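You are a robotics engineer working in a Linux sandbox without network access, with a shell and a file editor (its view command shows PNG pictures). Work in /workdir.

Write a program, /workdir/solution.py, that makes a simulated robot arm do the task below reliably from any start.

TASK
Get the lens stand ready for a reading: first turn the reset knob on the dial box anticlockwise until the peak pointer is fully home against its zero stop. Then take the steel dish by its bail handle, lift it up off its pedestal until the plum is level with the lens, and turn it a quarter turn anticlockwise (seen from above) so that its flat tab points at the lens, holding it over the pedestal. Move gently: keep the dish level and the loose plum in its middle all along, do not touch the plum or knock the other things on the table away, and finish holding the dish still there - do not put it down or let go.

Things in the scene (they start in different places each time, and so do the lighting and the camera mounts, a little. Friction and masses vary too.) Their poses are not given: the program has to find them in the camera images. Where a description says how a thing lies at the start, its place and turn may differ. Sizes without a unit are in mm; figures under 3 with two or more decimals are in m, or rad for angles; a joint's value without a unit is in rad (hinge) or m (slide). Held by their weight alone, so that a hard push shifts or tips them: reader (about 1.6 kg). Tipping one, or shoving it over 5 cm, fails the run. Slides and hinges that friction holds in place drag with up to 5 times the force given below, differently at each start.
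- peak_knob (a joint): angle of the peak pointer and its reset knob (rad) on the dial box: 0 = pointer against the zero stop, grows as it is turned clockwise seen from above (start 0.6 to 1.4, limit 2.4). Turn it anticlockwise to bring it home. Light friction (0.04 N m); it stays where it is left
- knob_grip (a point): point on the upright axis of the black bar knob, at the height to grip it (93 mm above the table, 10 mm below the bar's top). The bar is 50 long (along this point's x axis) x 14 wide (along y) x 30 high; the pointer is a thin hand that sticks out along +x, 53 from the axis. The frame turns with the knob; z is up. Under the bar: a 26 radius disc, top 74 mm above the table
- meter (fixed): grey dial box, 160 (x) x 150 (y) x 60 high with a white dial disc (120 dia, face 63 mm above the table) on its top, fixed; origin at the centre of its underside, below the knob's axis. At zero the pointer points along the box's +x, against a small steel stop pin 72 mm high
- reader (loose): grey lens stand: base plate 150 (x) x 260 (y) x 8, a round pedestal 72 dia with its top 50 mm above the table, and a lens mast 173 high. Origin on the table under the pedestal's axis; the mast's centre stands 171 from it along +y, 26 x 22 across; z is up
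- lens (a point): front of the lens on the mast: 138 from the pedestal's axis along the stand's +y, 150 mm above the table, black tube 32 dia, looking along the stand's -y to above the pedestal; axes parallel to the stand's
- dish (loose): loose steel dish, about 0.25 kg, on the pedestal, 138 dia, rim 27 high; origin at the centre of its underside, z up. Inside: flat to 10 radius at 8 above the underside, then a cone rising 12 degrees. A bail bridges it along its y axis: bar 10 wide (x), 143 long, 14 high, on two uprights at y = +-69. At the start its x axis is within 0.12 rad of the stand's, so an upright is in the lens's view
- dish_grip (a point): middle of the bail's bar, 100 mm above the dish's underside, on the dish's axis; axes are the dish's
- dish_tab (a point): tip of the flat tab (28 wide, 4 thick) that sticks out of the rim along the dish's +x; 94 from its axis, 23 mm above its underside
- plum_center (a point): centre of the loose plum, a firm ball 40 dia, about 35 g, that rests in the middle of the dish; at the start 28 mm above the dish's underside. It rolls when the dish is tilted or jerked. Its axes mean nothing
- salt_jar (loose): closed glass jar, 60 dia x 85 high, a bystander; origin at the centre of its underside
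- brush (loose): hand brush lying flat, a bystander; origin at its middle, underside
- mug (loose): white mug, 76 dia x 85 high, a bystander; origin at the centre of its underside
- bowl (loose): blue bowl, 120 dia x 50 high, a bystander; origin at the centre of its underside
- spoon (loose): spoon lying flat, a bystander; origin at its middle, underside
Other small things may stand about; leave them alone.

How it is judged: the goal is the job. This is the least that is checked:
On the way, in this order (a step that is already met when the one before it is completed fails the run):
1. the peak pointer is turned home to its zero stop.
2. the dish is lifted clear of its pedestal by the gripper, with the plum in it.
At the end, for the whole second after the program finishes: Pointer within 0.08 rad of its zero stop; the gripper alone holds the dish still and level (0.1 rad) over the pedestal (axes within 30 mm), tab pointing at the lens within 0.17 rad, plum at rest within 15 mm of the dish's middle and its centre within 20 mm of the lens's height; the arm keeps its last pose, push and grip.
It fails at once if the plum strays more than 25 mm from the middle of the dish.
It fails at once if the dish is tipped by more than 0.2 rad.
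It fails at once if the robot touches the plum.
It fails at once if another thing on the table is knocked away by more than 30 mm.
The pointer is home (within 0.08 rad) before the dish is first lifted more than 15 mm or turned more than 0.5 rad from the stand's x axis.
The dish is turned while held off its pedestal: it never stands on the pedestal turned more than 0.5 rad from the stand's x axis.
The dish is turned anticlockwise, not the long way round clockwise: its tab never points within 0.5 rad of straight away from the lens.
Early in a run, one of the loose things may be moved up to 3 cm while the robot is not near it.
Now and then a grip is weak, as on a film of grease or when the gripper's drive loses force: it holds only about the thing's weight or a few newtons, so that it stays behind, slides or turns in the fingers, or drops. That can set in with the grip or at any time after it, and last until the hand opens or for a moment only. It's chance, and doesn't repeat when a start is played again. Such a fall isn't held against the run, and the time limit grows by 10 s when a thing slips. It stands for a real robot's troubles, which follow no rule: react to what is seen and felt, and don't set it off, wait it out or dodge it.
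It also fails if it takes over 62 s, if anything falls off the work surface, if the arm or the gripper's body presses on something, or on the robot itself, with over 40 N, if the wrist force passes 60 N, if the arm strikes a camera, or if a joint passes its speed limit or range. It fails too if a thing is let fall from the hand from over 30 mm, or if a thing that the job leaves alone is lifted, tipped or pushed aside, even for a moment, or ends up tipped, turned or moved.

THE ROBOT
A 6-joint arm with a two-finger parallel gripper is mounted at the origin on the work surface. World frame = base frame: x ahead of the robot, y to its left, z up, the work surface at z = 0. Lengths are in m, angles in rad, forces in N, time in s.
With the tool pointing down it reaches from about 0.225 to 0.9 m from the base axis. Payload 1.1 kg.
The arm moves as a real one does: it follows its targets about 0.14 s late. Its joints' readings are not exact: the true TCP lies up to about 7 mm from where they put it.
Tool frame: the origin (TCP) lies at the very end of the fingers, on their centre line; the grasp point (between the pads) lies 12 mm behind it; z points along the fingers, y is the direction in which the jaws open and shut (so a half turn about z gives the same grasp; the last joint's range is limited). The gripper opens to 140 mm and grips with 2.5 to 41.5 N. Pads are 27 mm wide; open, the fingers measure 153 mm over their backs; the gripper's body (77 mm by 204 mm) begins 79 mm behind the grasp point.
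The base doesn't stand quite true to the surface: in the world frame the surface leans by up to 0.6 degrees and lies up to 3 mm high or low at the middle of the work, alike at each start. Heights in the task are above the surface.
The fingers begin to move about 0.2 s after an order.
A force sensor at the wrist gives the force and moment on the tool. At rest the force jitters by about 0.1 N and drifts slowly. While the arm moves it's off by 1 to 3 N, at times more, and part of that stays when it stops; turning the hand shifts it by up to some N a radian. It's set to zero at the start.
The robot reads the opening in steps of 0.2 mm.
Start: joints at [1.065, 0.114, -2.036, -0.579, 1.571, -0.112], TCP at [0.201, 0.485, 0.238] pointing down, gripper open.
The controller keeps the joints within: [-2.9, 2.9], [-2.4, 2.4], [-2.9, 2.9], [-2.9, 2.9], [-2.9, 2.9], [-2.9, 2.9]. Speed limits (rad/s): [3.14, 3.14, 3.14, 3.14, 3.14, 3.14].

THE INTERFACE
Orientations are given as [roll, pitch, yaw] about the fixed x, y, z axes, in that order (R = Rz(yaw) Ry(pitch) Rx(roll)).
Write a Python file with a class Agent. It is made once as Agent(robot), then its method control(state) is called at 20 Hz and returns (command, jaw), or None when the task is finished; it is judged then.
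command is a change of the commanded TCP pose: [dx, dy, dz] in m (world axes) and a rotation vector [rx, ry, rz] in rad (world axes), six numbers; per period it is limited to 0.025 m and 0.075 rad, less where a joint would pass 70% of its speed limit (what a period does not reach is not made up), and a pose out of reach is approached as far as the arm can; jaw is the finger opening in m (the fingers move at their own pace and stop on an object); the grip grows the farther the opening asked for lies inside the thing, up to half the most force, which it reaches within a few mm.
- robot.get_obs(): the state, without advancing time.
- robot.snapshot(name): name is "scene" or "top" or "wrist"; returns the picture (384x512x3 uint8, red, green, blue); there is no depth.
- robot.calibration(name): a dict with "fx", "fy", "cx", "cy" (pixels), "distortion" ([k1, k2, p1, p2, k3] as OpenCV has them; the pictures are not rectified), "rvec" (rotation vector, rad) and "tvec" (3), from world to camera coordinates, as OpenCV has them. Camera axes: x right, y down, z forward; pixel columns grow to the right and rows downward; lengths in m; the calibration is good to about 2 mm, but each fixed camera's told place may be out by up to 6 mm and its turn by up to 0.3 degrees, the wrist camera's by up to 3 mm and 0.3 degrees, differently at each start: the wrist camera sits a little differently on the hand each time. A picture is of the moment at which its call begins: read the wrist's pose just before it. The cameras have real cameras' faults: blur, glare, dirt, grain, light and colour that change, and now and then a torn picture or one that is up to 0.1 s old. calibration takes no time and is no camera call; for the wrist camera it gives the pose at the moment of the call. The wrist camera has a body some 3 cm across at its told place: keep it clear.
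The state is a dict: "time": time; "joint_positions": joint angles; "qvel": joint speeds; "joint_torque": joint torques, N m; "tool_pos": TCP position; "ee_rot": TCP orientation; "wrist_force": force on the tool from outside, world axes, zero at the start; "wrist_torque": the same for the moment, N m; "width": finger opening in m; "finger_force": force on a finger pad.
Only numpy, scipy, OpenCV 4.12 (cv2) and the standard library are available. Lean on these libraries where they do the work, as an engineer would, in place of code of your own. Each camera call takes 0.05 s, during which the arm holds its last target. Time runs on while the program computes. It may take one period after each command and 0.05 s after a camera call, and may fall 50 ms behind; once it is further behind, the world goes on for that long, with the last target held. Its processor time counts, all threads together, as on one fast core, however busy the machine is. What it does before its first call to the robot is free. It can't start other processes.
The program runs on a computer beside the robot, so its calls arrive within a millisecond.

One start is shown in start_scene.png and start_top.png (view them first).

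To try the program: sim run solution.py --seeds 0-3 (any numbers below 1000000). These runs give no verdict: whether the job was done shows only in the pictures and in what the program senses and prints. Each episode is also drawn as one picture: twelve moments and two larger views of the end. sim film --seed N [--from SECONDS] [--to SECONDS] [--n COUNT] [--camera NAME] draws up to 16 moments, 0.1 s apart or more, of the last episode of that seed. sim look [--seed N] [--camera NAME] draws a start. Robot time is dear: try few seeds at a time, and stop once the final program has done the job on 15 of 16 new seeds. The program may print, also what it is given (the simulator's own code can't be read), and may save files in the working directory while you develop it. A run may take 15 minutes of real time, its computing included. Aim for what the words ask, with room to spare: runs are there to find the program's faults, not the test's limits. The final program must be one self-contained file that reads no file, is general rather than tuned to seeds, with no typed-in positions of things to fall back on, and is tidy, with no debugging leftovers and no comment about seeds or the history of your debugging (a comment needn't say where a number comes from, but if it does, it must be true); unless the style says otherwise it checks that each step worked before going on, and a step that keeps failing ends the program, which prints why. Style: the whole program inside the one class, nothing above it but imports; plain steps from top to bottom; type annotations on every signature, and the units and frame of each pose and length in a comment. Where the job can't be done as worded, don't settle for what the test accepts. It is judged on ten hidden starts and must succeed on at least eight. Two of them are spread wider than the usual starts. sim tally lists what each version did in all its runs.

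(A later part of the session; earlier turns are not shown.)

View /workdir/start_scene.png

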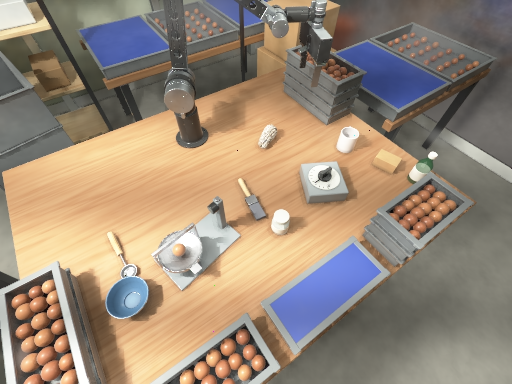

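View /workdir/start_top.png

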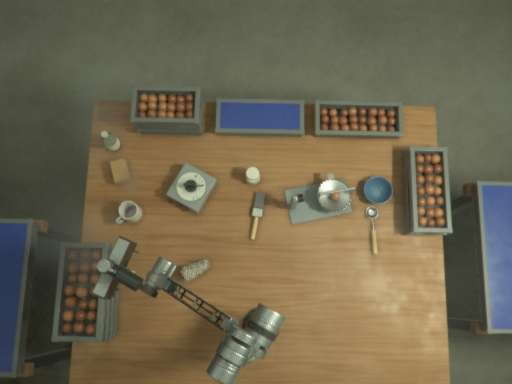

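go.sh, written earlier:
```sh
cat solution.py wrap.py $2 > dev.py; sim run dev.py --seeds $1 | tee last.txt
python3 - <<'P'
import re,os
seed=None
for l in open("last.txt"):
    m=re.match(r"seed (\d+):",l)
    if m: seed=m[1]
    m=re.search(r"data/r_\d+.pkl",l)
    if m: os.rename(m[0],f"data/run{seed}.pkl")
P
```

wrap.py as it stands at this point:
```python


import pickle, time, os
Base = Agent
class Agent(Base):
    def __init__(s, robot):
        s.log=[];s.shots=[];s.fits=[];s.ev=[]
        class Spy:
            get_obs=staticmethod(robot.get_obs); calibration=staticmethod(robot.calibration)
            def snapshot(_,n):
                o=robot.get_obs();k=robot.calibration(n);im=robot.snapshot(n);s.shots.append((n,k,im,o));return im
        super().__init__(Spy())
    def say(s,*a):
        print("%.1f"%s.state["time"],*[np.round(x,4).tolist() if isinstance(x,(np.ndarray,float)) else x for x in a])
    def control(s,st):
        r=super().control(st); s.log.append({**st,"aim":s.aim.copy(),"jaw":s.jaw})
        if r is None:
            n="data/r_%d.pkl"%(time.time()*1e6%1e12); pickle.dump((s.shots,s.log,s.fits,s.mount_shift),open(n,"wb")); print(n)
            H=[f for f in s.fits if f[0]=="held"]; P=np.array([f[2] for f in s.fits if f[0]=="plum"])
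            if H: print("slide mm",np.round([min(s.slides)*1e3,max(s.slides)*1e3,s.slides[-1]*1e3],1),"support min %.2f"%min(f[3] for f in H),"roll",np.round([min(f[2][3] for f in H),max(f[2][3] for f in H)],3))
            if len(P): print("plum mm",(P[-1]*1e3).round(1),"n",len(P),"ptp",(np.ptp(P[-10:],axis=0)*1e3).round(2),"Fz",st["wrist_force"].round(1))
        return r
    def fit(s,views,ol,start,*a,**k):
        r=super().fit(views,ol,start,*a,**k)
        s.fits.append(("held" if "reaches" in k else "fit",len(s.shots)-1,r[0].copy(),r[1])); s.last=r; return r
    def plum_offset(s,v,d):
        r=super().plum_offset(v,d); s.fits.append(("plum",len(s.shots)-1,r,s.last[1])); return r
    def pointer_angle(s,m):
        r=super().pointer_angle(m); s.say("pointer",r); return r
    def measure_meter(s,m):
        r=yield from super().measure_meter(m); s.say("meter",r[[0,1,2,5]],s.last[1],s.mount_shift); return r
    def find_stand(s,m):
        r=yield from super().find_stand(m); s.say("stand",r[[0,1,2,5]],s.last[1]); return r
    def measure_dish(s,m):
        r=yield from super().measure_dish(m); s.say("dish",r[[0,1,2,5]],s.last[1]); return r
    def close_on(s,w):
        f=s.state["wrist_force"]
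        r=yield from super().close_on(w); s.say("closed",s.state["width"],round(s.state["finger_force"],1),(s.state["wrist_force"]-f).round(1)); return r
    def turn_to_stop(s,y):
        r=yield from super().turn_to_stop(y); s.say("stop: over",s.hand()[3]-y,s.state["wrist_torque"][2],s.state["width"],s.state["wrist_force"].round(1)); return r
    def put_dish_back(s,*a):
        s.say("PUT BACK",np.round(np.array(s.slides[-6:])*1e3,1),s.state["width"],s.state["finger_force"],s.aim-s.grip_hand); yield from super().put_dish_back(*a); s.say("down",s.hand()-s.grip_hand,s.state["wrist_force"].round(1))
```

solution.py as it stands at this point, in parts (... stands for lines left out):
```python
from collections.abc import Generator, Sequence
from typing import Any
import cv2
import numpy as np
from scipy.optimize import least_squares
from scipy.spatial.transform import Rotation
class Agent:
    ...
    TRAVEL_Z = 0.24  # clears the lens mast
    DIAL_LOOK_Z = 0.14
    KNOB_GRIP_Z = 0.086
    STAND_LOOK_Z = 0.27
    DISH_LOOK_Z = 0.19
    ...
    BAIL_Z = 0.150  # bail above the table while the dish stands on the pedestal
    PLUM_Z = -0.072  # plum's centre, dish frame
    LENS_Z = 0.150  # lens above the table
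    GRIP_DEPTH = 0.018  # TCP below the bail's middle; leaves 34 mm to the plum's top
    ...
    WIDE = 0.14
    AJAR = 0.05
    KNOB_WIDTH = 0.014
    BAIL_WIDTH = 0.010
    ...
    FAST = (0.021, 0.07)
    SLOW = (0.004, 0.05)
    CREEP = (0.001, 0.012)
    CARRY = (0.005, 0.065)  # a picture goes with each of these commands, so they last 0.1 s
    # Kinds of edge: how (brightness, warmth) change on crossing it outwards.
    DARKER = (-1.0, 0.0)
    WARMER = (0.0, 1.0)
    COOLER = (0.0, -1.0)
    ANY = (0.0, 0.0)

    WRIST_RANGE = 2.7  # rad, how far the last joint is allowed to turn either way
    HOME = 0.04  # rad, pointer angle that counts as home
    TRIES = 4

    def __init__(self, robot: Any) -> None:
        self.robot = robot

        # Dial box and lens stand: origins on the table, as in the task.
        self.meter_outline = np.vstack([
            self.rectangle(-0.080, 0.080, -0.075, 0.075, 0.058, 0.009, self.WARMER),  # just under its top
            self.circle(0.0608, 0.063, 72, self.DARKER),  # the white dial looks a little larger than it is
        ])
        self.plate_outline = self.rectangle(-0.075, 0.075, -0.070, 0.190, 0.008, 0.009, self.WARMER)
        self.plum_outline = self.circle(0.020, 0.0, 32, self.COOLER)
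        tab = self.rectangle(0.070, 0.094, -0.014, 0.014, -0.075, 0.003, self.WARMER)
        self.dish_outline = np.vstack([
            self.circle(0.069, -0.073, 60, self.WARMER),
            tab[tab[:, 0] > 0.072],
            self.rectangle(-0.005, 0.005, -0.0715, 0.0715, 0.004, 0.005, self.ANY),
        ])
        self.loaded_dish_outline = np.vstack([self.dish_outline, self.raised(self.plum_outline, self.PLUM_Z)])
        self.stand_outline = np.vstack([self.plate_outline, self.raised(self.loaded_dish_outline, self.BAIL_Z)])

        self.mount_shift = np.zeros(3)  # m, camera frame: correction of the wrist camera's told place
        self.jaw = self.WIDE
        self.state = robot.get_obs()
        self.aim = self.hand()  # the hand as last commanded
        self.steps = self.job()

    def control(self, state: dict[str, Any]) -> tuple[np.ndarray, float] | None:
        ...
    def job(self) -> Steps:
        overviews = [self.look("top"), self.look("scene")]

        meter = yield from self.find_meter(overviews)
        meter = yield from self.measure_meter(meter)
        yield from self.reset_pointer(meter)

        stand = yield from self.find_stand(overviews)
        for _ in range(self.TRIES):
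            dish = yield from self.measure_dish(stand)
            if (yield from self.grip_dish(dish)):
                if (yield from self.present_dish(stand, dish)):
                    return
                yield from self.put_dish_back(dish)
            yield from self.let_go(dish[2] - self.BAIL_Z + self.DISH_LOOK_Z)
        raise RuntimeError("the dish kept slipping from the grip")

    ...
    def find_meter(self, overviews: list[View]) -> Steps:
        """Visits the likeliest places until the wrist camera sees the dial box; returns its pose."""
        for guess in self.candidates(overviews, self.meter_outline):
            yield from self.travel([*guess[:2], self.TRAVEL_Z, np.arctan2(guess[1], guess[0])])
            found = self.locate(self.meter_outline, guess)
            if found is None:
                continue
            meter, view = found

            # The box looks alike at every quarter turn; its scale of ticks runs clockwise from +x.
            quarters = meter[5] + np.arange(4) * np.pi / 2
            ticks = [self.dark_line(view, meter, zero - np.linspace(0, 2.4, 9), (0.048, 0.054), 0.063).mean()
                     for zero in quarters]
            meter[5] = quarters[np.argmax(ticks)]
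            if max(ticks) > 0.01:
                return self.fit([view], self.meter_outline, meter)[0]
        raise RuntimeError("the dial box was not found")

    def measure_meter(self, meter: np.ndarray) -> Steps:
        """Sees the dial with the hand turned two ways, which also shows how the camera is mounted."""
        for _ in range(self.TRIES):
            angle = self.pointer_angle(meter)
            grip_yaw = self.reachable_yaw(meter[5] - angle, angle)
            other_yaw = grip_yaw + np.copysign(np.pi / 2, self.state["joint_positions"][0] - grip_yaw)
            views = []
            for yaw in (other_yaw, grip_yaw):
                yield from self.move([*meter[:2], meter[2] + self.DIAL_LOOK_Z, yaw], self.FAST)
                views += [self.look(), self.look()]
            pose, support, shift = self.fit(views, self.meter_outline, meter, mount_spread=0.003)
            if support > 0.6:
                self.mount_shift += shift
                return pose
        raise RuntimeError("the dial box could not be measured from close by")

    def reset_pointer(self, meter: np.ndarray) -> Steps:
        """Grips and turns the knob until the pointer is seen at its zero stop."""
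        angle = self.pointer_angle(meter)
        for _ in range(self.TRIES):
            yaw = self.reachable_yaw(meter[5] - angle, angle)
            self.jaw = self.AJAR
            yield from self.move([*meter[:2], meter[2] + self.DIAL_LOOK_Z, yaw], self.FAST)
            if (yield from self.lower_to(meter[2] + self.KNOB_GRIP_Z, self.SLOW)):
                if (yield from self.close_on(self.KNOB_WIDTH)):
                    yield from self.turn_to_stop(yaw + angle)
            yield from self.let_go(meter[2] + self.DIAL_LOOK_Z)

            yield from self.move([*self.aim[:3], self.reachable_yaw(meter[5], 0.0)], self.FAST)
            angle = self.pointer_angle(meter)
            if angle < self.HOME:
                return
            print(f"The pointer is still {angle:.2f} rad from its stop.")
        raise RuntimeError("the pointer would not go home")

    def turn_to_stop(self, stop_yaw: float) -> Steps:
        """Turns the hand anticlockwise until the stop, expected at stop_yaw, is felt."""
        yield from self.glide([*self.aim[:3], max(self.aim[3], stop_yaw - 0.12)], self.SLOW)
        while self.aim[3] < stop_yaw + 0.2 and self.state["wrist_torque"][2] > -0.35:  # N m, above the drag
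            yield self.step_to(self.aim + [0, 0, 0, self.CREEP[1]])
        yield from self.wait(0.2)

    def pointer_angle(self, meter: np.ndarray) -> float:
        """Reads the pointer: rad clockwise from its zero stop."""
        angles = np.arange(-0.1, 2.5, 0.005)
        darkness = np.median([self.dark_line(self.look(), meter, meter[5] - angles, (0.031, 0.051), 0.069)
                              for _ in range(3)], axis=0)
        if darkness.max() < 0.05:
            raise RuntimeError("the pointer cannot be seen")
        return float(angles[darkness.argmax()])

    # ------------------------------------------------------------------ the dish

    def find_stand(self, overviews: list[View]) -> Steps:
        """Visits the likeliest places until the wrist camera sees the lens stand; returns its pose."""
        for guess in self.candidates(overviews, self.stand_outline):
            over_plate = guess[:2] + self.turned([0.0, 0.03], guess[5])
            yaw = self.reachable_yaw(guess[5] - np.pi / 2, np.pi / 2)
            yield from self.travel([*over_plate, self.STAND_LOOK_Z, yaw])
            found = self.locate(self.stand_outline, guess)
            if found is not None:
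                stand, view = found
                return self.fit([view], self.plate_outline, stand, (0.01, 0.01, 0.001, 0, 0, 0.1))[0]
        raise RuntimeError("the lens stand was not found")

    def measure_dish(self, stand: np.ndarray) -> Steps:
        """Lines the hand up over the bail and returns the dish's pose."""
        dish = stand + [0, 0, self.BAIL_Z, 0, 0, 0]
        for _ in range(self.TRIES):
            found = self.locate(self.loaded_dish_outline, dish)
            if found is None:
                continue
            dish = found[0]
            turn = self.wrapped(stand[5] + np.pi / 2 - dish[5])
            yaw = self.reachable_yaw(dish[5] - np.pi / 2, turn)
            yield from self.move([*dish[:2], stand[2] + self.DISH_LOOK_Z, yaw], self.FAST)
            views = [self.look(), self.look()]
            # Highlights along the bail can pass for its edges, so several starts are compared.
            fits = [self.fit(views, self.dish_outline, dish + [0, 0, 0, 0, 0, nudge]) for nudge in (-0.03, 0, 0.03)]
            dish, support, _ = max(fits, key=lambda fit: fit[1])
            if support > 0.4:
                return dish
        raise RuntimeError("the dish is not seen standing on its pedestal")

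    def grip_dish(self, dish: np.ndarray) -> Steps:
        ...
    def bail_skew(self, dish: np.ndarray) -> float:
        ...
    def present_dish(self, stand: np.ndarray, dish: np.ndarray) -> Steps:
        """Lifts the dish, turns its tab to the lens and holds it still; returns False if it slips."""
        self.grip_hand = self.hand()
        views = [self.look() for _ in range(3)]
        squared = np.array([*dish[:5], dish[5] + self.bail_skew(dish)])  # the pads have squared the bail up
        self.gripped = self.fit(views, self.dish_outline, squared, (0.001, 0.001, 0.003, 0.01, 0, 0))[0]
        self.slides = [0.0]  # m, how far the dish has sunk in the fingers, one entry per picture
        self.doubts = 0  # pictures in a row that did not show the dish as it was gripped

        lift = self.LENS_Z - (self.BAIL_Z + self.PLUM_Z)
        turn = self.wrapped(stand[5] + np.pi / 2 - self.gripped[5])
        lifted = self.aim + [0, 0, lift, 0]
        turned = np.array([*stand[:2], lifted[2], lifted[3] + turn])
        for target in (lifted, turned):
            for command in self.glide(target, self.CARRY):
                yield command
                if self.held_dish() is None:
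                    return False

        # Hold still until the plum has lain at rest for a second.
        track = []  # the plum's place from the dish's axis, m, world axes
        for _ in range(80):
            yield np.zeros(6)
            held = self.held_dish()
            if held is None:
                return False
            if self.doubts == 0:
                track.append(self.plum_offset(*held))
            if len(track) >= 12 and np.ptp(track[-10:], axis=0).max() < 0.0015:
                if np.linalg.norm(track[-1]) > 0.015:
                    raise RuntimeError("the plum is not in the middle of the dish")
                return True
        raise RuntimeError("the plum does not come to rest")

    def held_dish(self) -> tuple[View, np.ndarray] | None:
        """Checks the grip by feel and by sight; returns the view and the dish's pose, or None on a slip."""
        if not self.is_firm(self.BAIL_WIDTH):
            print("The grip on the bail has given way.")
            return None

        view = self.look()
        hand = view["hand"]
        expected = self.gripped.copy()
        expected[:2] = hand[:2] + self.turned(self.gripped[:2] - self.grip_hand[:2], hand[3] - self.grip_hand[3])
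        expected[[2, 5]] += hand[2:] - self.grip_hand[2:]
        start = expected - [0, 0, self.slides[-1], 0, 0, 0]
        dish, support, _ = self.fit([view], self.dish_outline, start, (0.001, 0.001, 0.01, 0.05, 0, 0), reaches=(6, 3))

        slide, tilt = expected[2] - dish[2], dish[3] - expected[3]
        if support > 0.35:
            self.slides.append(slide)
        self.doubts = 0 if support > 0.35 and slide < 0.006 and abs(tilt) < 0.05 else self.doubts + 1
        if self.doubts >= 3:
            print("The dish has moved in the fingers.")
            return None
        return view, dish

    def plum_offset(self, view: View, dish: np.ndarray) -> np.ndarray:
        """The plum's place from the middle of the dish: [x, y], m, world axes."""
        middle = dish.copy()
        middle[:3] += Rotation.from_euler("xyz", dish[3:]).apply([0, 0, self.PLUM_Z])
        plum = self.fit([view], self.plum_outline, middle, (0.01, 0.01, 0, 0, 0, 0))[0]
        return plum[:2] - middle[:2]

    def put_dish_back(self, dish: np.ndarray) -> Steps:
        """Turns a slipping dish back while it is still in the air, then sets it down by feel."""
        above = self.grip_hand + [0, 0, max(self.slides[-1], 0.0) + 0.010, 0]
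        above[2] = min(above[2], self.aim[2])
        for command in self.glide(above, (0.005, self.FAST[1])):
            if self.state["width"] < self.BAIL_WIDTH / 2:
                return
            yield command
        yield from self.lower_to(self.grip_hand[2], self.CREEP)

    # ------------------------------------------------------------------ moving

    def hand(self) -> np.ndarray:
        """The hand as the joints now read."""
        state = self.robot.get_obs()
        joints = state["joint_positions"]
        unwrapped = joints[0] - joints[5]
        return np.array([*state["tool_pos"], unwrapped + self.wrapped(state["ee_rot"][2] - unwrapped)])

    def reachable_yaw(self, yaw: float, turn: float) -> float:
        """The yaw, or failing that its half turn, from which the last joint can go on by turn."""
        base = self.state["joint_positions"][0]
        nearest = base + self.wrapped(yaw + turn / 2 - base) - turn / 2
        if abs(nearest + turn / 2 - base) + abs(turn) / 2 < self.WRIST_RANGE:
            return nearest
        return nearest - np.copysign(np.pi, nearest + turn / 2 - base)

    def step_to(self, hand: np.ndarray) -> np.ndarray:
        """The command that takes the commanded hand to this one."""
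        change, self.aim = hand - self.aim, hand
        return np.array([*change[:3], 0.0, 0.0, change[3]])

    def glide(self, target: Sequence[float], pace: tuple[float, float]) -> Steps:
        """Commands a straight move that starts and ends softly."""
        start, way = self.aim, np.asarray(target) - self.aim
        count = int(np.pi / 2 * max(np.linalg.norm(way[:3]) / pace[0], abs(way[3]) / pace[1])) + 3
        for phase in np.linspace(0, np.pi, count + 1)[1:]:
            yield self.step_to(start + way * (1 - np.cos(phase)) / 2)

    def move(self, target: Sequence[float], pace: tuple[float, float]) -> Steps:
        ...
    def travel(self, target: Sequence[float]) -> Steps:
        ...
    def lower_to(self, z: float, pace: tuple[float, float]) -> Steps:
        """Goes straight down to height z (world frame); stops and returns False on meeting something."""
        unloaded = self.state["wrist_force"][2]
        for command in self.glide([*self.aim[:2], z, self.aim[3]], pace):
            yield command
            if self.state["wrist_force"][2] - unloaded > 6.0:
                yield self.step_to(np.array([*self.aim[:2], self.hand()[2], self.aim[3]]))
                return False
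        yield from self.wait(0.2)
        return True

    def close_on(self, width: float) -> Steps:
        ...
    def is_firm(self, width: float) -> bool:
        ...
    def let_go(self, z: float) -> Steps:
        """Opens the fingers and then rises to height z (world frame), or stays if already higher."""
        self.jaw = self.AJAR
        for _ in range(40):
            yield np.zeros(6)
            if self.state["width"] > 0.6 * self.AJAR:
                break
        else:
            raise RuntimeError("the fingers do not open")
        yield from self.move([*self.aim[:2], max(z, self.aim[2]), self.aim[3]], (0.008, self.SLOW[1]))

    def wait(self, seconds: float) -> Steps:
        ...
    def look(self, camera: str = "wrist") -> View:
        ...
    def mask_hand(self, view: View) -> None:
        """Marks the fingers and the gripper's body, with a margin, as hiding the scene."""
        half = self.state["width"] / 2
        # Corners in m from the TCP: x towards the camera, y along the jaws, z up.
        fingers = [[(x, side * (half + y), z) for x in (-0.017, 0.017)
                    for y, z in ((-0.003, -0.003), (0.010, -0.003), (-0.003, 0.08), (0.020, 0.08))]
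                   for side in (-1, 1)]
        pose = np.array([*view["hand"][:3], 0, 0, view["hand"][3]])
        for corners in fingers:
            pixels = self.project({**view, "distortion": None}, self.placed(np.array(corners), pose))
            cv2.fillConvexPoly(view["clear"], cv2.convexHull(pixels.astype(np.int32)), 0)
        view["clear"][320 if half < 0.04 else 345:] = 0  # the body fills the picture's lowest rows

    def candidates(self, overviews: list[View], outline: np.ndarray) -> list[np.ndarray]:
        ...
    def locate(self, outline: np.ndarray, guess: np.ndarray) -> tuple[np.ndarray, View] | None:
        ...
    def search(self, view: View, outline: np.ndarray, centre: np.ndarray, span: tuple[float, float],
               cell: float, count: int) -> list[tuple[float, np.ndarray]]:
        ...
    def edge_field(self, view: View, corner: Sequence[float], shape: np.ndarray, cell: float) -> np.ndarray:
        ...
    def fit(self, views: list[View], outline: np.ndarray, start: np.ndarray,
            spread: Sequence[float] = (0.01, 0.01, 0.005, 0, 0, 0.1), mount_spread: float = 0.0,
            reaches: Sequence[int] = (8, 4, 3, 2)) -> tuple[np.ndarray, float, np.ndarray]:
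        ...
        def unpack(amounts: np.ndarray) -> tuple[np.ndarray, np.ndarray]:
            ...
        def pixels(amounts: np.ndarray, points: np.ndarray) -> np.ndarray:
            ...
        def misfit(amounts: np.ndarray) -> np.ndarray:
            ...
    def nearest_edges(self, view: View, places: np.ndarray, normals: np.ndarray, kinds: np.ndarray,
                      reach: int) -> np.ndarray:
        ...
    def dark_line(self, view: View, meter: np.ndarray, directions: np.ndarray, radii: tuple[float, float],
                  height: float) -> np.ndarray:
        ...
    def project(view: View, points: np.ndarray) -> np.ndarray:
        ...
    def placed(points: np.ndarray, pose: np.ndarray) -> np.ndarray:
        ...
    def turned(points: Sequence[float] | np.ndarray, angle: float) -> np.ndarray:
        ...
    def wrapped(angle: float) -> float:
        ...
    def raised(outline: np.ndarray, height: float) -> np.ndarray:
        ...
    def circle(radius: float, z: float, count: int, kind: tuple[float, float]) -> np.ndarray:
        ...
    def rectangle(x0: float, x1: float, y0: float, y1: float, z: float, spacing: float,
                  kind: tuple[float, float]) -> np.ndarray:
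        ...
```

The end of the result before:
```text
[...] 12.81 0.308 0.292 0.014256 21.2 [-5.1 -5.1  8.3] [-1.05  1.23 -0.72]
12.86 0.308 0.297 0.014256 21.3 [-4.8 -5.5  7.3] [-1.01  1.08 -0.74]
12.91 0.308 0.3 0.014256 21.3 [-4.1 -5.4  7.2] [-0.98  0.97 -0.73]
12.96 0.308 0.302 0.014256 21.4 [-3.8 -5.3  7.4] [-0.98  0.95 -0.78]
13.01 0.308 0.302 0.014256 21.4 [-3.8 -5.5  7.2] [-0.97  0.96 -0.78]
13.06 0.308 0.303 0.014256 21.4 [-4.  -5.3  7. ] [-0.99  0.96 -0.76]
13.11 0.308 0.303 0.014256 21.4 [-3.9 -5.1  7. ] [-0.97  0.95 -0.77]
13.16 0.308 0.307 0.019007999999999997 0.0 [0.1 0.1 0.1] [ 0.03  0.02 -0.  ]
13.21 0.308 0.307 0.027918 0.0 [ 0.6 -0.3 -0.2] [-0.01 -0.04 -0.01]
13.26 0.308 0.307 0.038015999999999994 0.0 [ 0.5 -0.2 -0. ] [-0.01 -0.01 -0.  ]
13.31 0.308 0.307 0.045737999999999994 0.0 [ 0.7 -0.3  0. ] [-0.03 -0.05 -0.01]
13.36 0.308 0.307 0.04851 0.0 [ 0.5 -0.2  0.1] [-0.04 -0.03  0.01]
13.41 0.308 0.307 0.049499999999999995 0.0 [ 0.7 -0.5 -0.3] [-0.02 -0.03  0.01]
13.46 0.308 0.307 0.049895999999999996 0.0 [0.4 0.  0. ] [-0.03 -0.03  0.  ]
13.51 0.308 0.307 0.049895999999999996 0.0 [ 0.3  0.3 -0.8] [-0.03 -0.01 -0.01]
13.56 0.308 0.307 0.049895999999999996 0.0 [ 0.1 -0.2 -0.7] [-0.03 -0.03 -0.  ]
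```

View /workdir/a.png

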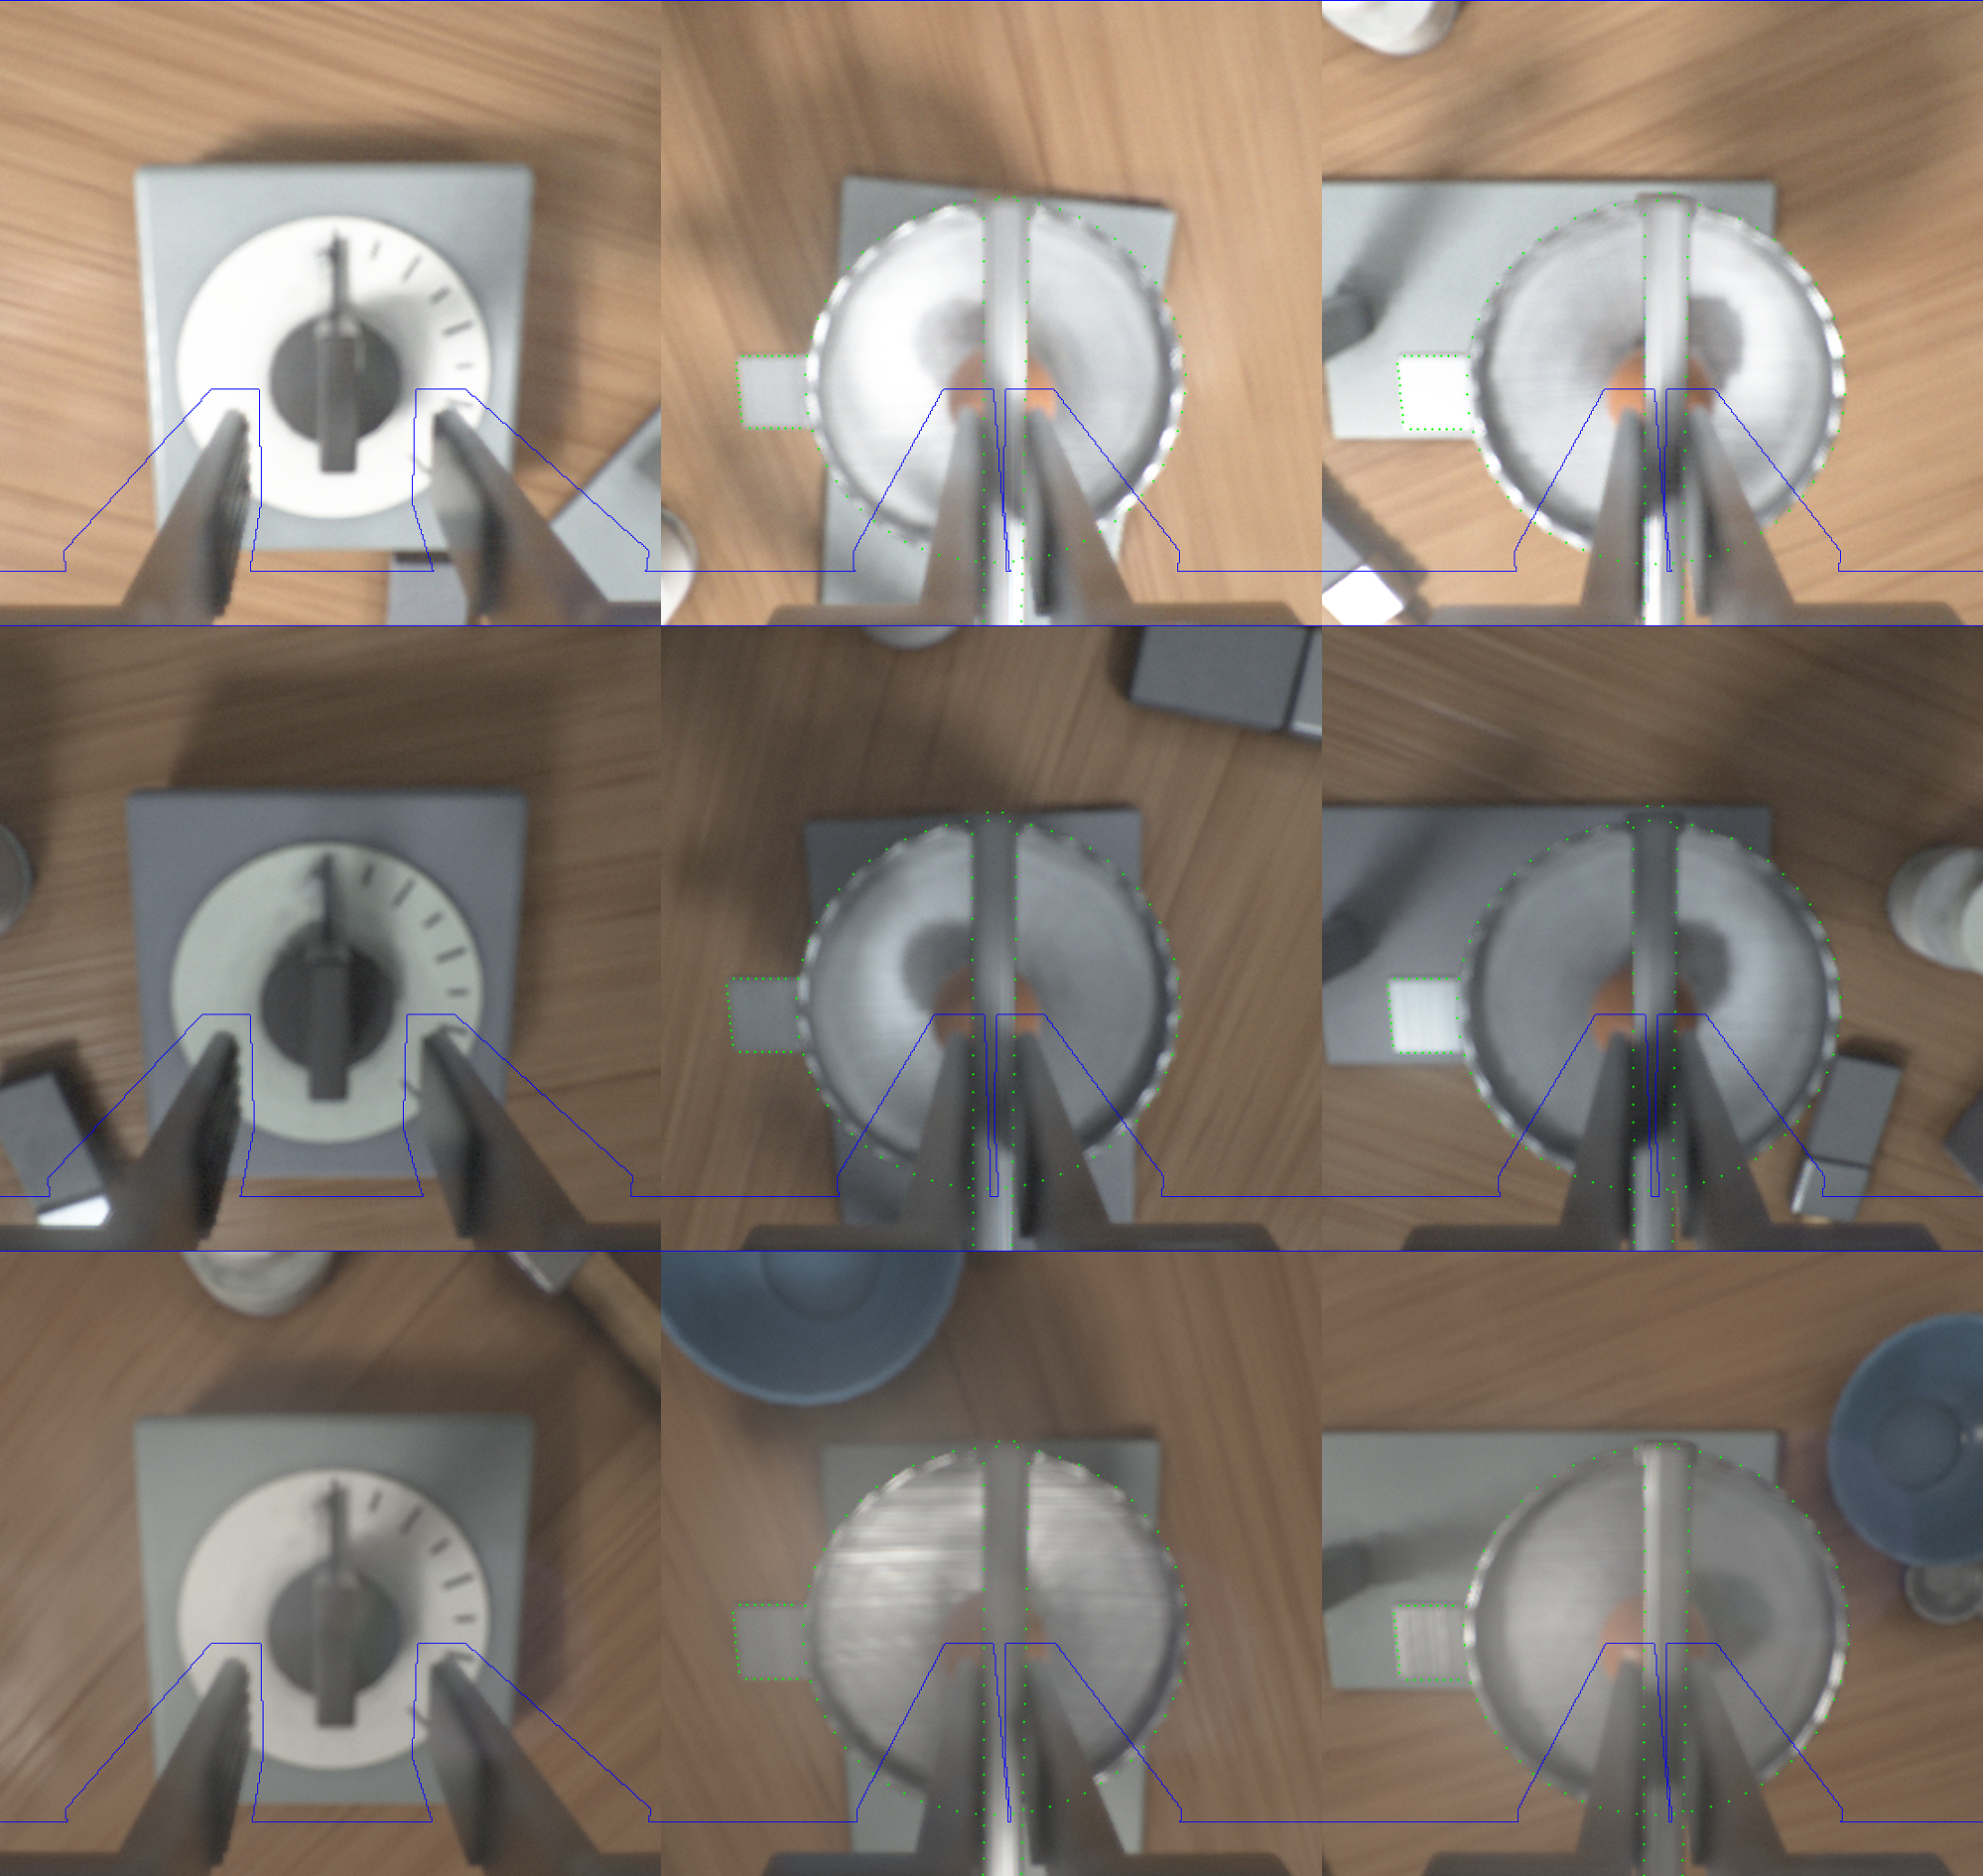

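```bash
cd /workdir; python3 - <<'E'
s=open("solution.py").read()
def rep(a,b,n=1):
    global s
    assert s.count(a)==n,(s.count(a),a); s=s.replace(a,b)
def between(a,b,new):
    global s
    i=s.index(a);j=s.index(b,i); s=s[:i]+new+s[j:]
rep("-0.075, 0.003, self.WARMER)","-0.075, 0.003, self.ANY)")
rep("""    HOME = 0.04  # rad, pointer angle that counts as home
""","")
rep("yield from self.put_dish_back(dish)","yield from self.put_dish_back()")
rep("self.reachable_yaw(meter[5] - angle, angle)","self.reachable_yaw(meter, meter[5] - angle, angle)",2)
rep("self.reachable_yaw(meter[5], 0.0)","self.reachable_yaw(meter, meter[5], 0.0)")
rep("self.reachable_yaw(guess[5]","self.reachable_yaw(guess, guess[5]")
rep("self.reachable_yaw(dish[5]","self.reachable_yaw(dish, dish[5]")
between("    def reachable_yaw(","        nearest =",'''    def reachable_yaw(self, place: np.ndarray, yaw: float, turn: float) -> float:
        """The yaw, or failing that its half turn, from which the hand over place can go on by turn."""
        x, y = self.state["tool_pos"][:2]
        base = self.state["joint_positions"][0] + np.arctan2(place[1], place[0]) - np.arctan2(y, x)
''')
rep("""            if (yield from self.lower_to(meter[2] + self.KNOB_GRIP_Z, self.SLOW)):
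                if (yield from self.close_on(self.KNOB_WIDTH)):
                    yield from self.turn_to_stop(yaw + angle)
""","""            stop_felt = False
            if (yield from self.lower_to(meter[2] + self.KNOB_GRIP_Z, self.SLOW)):
                if (yield from self.close_on(self.KNOB_WIDTH)):
                    stop_felt = yield from self.turn_to_stop(yaw + angle)
""")
rep("if angle < self.HOME:","if angle < (0.065 if stop_felt else 0.03):  # the stop pin's shadow blurs the reading")
between("    def turn_to_stop(","    def pointer_angle",'''    def turn_to_stop(self, stop_yaw: float) -> Steps:
        """Turns the hand anticlockwise to the stop, expected at stop_yaw; returns whether it was felt."""
        for command in self.glide([*self.aim[:3], max(self.aim[3], stop_yaw - 0.12)], self.SLOW):
            yield command
            if not self.is_firm(self.KNOB_WIDTH):
                print("The grip on the knob has given way.")
                return False
        while self.aim[3] < stop_yaw + 0.2:
            yield self.step_to(self.aim + [0, 0, 0, self.CREEP[1]])
            if self.state["wrist_torque"][2] < -0.35:  # N m, well above the knob's drag
                return True
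        return False

''')
rep("""            found = self.locate(self.stand_outline, guess)
            if found is not None:
                stand, view = found
                return self.fit([view], self.plate_outline, stand, (0.01, 0.01, 0.001, 0, 0, 0.1))[0]
""","""            found = self.locate(self.stand_outline, guess)
            if found is not None:
                # The dish may sit askew, so the base plate alone gives the stand's pose.
                stand, view = found
                stand = self.search(view, self.plate_outline, stand[:3], (0.036, 0.036), 0.003, 1)[0][1]
                return self.fit([view], self.plate_outline, stand)[0]
""")
rep("""        dish = stand + [0, 0, self.BAIL_Z, 0, 0, 0]
        for _ in range(self.TRIES):
            found = self.locate(self.loaded_dish_outline, dish)
""","""        on_pedestal = stand + [0, 0, self.BAIL_Z, 0, 0, 0]
        for _ in range(self.TRIES):
            found = self.locate(self.loaded_dish_outline, on_pedestal)
""")
rep("""            if found is None:
                continue
            dish = found[0]
""","""            if found is None:
                yield from self.wait(0.5)
                continue
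            dish = found[0]
""")
rep("            if support > 0.4:\n","            if support > 0.35 and abs(dish[2] - on_pedestal[2]) < 0.012:\n")
between("        self.slides = [0.0]","        lift =",'''        self.slide = 0.0
        self.doubts = 0

''')
rep("""        self.steps = self.job()
""","""        self.grip_hand = self.aim  # the hand when it took the dish
        self.gripped = np.zeros(6)  # the dish's pose at that moment
        self.slide = 0.0  # m, how far the dish has sunk in the fingers since
        self.doubts = 0  # pictures in a row that showed it moved in the fingers
        self.steps = self.job()
""")
between("        # Hold still until","    def held_dish",'''        # Hold still until the plum has lain at rest for a second.
        track = []  # the plum's place from the dish's axis, m, world axes
        for _ in range(50):
            yield np.zeros(6)
            held = self.held_dish()
            if held is None:
                return False
            track.append(self.plum_offset(*held))
            if len(track) >= 12 and self.doubts == 0 and np.std(track[-10:], axis=0).max() < 0.001:
                if np.linalg.norm(track[-1]) > 0.015:
                    raise RuntimeError("the plum is not in the middle of the dish")
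                return True
        raise RuntimeError("the plum does not come to rest")

''')
between("        start = expected - [","    def plum_offset",'''        fits = [self.fit([view], self.dish_outline, expected - [0, 0, self.slide + more, 0, 0, 0],
                         (0.001, 0.001, 0.01, 0.05, 0, 0), reaches=(6, 3, 2)) for more in (0.0, 0.012)]
        dish, support, _ = max(fits, key=lambda fit: fit[1])
        if support < 0.3:  # a spoilt picture says nothing either way
            return view, expected

        self.slide, tilt = expected[2] - dish[2], dish[3] - expected[3]
        self.doubts = self.doubts + 1 if self.slide > 0.005 or abs(tilt) > 0.05 else 0
        if self.doubts >= 2:
            print("The dish has moved in the fingers.")
            return None
        return view, dish

''')
between("    def put_dish_back","    # ------------------------------------------------------------------ moving",'''    def put_dish_back(self) -> Steps:
        """Turns a slipping dish back while it is still in the air, then sets it down by feel."""
        landing = self.grip_hand + [0, 0, max(self.slide, 0.0), 0]
        above = np.array([*landing[:2], min(landing[2] + 0.010, self.aim[2]), landing[3]])
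        for target, pace in ((above, (0.004, self.FAST[1])), (landing - [0, 0, 0.002, 0], self.CREEP)):
            unloaded = self.state["wrist_force"][2]
            for command in self.glide(target, pace):
                yield command
                if self.state["width"] < self.BAIL_WIDTH / 2 or self.state["wrist_force"][2] - unloaded > 6.0:
                    yield self.halt()
                    return
        yield from self.wait(0.2)

''')
rep("""                yield self.step_to(np.array([*self.aim[:2], self.hand()[2], self.aim[3]]))
""","""                yield self.halt()
""")
rep("""    def glide(""",'''    def halt(self) -> np.ndarray:
        """The command that stops a descent at the height the hand has reached."""
        return self.step_to(np.array([*self.aim[:2], self.hand()[2], self.aim[3]]))

    def glide(''')
rep("""if self.state["width"] > 0.6 * self.AJAR:""","""if self.state["width"] > 0.6 * self.AJAR and self.state["finger_force"] < 1.0:""")
rep("for x in (-0.017, 0.017)","for x in (-0.016, 0.016)")
rep("((-0.003, -0.003), (0.010, -0.003), (-0.003, 0.08), (0.020, 0.08))","((-0.002, 0.0), (0.007, 0.0), (-0.002, 0.08), (0.018, 0.08))")
open("solution.py","w").write(s)

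s=open("wrap.py").read()
rep("s.ev=[]","s.ev=[];s.slides=[]")
rep("    def plum_offset(","""    def held_dish(s):
        n=len(s.fits); r=super().held_dish(); s.slides.append(s.slide)
        if len(s.fits)>n: s.fits[n:]=[max(s.fits[n:],key=lambda f:f[3])]
        return r
    def plum_offset(""")
rep("""s.state["width"],s.state["wrist_force"].round(1)); return r""","""s.state["width"],s.state["wrist_force"].round(1),r); return r""")
open("wrap.py","w").write(s)
E
bash go.sh 3-10
```

```text
seed 3: ran (34.88 s, 0.78 s of it while the program computed)
  peaks (forces smoothed over 0.04 s; joint_speed as a share of its limit): {'wrist_N': 9.25, 'joint_speed': 0.5}
  printed:
    4.1 pointer 1.14
    8.1 meter [0.4751, -0.3386, 0.003, -0.2598] 1.0 [-0.0004, 0.0011, 0.0]
    8.1 pointer 1.15
    12.2 closed 0.0143 20.4 [-4.6, 2.4, 6.2]
    14.6 stop: over 0.0107 -0.6673 0.0141 [-2.5, 0.6, 4.7] True
    16.6 pointer 0.015
    20.7 stand [0.467, 0.3123, 0.0024, 0.0515] 0.7609
    21.8 dish [0.4653, 0.3105, 0.1545, 0.0343] 0.6463
    25.6 closed 0.0099 20.8 [0.0, -0.3, 0.5]
    Done: the pointer is home and the dish is held before the lens.
    data/r_219196343061.pkl
    slide mm [-0.5  1.6  0.6] support min 0.66 roll [-0.009  0.023]
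    plum mm [-0.5  0.1] n 12 ptp [0.59 0.26] Fz [ 0.1 -0.2 -3.2]
seed 4: ran (32.66 s, 0.76 s of it while the program computed)
  peaks (forces smoothed over 0.04 s; joint_speed as a share of its limit): {'wrist_N': 14.14, 'joint_speed': 0.41}
  printed:
    2.4 pointer 1.315
    5.9 meter [0.5156, 0.209, -0.0029, 0.0693] 1.0 [-0.0002, 0.0008, 0.0]
    5.9 pointer 1.325
    10.0 closed 0.0139 20.7 [1.4, 0.8, 0.1]
    12.7 stop: over 0.0126 -0.5469 0.0141 [-7.0, -3.0, 10.6] True
    14.7 pointer -0.005
    18.6 stand [0.593, -0.1604, -0.001, -0.3469] 0.8043
    19.6 dish [0.5942, -0.1583, 0.15, -0.3749] 0.6429
    23.4 closed 0.0099 20.7 [-0.1, 0.1, 0.2]
    Done: the pointer is home and the dish is held before the lens.
    data/r_219197956925.pkl
    slide mm [-0.8  2.2  0.5] support min 0.45 roll [-0.013  0.007]
    plum mm [-3.6  2.7] n 12 ptp [0.73 1.35] Fz [-0.1  0.5 -3. ]
seed 5: ran (34.64 s, 0.74 s of it while the program computed)
  peaks (forces smoothed over 0.04 s; joint_speed as a share of its limit): {'wrist_N': 7.08, 'joint_speed': 0.54}
  printed:
    4.1 pointer 0.985
    8.3 meter [0.5027, -0.3361, 0.0008, 6.0291] 0.9982 [0.0005, -0.0011, 0.0]
    8.3 pointer 0.99
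    12.4 closed 0.0139 20.8 [-3.0, 0.4, 3.8]
    14.6 stop: over 0.0144 -0.6244 0.0141 [-3.8, -1.6, 4.6] True
    16.6 pointer 0.015
    20.5 stand [0.5505, 0.248, -0.0014, -0.1871] 0.75
    21.5 dish [0.5544, 0.2475, 0.1493, -0.1998] 0.6395
    25.4 closed 0.0099 20.8 [-0.4, 0.4, 0.7]
    Done: the pointer is home and the dish is held before the lens.
    data/r_219197003406.pkl
    slide mm [-2.1  1.  -1.4] support min 0.60 roll [-0.009  0.022]
    plum mm [-2.2  2.6] n 12 ptp [0.76 0.26] Fz [ 0.3 -0.3 -2.6]
seed 6: ran (31.81 s, 0.76 s of it while the program computed)
  peaks (forces smoothed over 0.04 s; joint_speed as a share of its limit): {'wrist_N': 14.7, 'joint_speed': 0.41}
  printed:
    2.0 pointer 0.74
    5.7 meter [0.4726, 0.3073, 0.0013, 0.2546] 0.9733 [0.0005, 0.0017, 0.0]
    5.7 pointer 0.75
    9.8 closed 0.0141 20.6 [-1.4, -2.0, 3.7]
    11.7 stop: over 0.0258 -0.5825 0.0143 [-5.4, -7.6, 10.4] True
    13.7 pointer 0.005
    17.6 stand [0.4727, -0.1805, 0.003, -0.113] 0.6739
    18.6 dish [0.4697, -0.1834, 0.156, -0.2304] 0.6395
    22.4 closed 0.0099 20.8 [0.1, 0.1, 0.6]
    Done: the pointer is home and the dish is held before the lens.
    data/r_219197617054.pkl
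    slide mm [-0.6  1.3  1.2] support min 0.59 roll [-0.01  0.01]
    plum mm [-1.6  1.2] n 12 ptp [3.85 0.94] Fz [ 0.3 -0.3 -3.3]
seed 7: ran (39.63 s, 0.72 s of it while the program computed)
  peaks (forces smoothed over 0.04 s; joint_speed as a share of its limit): {'wrist_N': 13.79, 'joint_speed': 0.65}
  printed:
    3.6 pointer 1.24
    7.4 meter [0.5123, -0.1905, 0.0016, -0.0881] 1.0 [-0.0009, 0.0017, 0.0]
    7.4 pointer 1.255
    11.5 closed 0.0139 20.7 [-5.4, 1.4, 8.9]
    14.0 stop: over 0.0003 -0.3625 0.0139 [-6.9, 0.3, 8.9] True
    16.0 pointer 0.0
    19.5 stand [0.5181, 0.2783, 0.0017, -0.2305] 0.7609
    20.5 dish [0.5186, 0.2759, 0.1521, -0.2893] 0.6429
    Poor grip: 9.9 mm, 9.5 N.
    24.4 closed 0.0099 9.5 [0.1, -0.0, 0.3]
    26.4 dish [0.5183, 0.2761, 0.1518, -0.2876] 0.6822
    30.3 closed 0.0099 20.8 [-0.4, 0.0, 0.6]
    Done: the pointer is home and the dish is held before the lens.
    data/r_219241142272.pkl
    slide mm [-1.   0.5  0.2] support min 0.47 roll [0.    0.024]
    plum mm [-0.6 -0. ] n 12 ptp [0.2 0.4] Fz [-0.1 -0.6 -3.1]
seed 8: ran (32.22 s, 0.77 s of it while the program computed)
  peaks (forces smoothed over 0.04 s; joint_speed as a share of its limit): {'wrist_N': 10.66, 'joint_speed': 0.41}
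  printed:
    2.5 pointer 1.035
    6.0 meter [0.5795, 0.2614, -0.0002, 0.0673] 1.0 [-0.0009, 0.0021, 0.0]
    6.0 pointer 1.055
    10.1 closed 0.0141 20.6 [0.4, 0.7, 0.1]
    12.4 stop: over 0.0248 -0.5574 0.0143 [-5.5, -3.1, 7.2] True
    14.4 pointer -0.01
    17.9 stand [0.4972, -0.2623, 0.0015, 0.2148] 0.7609
    19.0 dish [0.498, -0.2636, 0.1538, 0.1293] 0.5646
    22.8 closed 0.0099 20.7 [0.1, 0.3, -0.1]
    Done: the pointer is home and the dish is held before the lens.
    data/r_219239407840.pkl
    slide mm [-0.4  1.8  1.7] support min 0.65 roll [-0.019  0.016]
    plum mm [-2.7 -1.4] n 12 ptp [0.74 0.5 ] Fz [-0.3  0.8 -3.2]
seed 9: ran (35.57 s, 0.72 s of it while the program computed)
  peaks (forces smoothed over 0.04 s; joint_speed as a share of its limit): {'wrist_N': 5.38, 'joint_speed': 0.58}
  printed:
    4.1 pointer 1.18
    8.7 meter [0.5182, -0.3303, 0.0013, 0.3784] 0.9982 [0.0012, 0.001, 0.0]
    8.7 pointer 1.17
    12.8 closed 0.0139 20.7 [-3.2, -2.0, 1.3]
    15.2 stop: over 0.0031 -0.3628 0.0139 [-2.1, -4.6, 0.0] True
    17.1 pointer 0.025
    21.3 stand [0.4839, 0.3009, 0.0005, 0.209] 0.75
    22.3 dish [0.4843, 0.3007, 0.1506, 0.0921] 0.6701
    26.1 closed 0.0099 20.8 [0.1, 0.0, 0.5]
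    Done: the pointer is home and the dish is held before the lens.
    data/r_219241077782.pkl
    slide mm [-1.7  0.3 -1.4] support min 0.67 roll [-0.01   0.006]
    plum mm [-3.1  0.8] n 12 ptp [0.39 0.38] Fz [-0.3 -0.7 -2.5]
seed 10: ran (32.18 s, 0.88 s of it while the program computed)
  peaks (forces smoothed over 0.04 s; joint_speed as a share of its limit): {'wrist_N': 13.72, 'joint_speed': 0.41}
  printed:
    2.2 pointer 1.16
    5.7 meter [0.5038, 0.2632, -0.0028, 0.0279] 1.0 [-0.0025, 0.0031, 0.0]
    5.7 pointer 1.185
    9.8 closed 0.0141 20.6 [0.9, 0.8, -0.4]
    12.3 stop: over 0.0136 -0.4156 0.0141 [-6.7, -5.6, 9.9] True
    14.3 pointer 0.005
    18.1 stand [0.5746, -0.271, -0.0004, -0.2935] 0.7826
    19.1 dish [0.5768, -0.2711, 0.1527, -0.269] 0.6293
    22.9 closed 0.0099 20.8 [-0.6, 0.2, 0.7]
    Done: the pointer is home and the dish is held before the lens.
    data/r_219236866077.pkl
    slide mm [-0.7  0.5  0.5] support min 0.68 roll [-0.012  0.004]
    plum mm [-1.7  1.1] n 12 ptp [1.2  0.51] Fz [ 0.3 -0.1 -3. ]
seed 3 drawn, picture: /workdir/pics/film_26_3.png
seed 4 drawn, picture: /workdir/pics/film_26_4.png
seed 5 drawn, picture: /workdir/pics/film_26_5.png
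seed 6 drawn, picture: /workdir/pics/film_26_6.png
seed 7 drawn, picture: /workdir/pics/film_26_7.png
seed 8 drawn, picture: /workdir/pics/film_26_8.png
seed 9 drawn, picture: /workdir/pics/film_26_9.png
seed 10 drawn, picture: /workdir/pics/film_26_10.png
8 run
```

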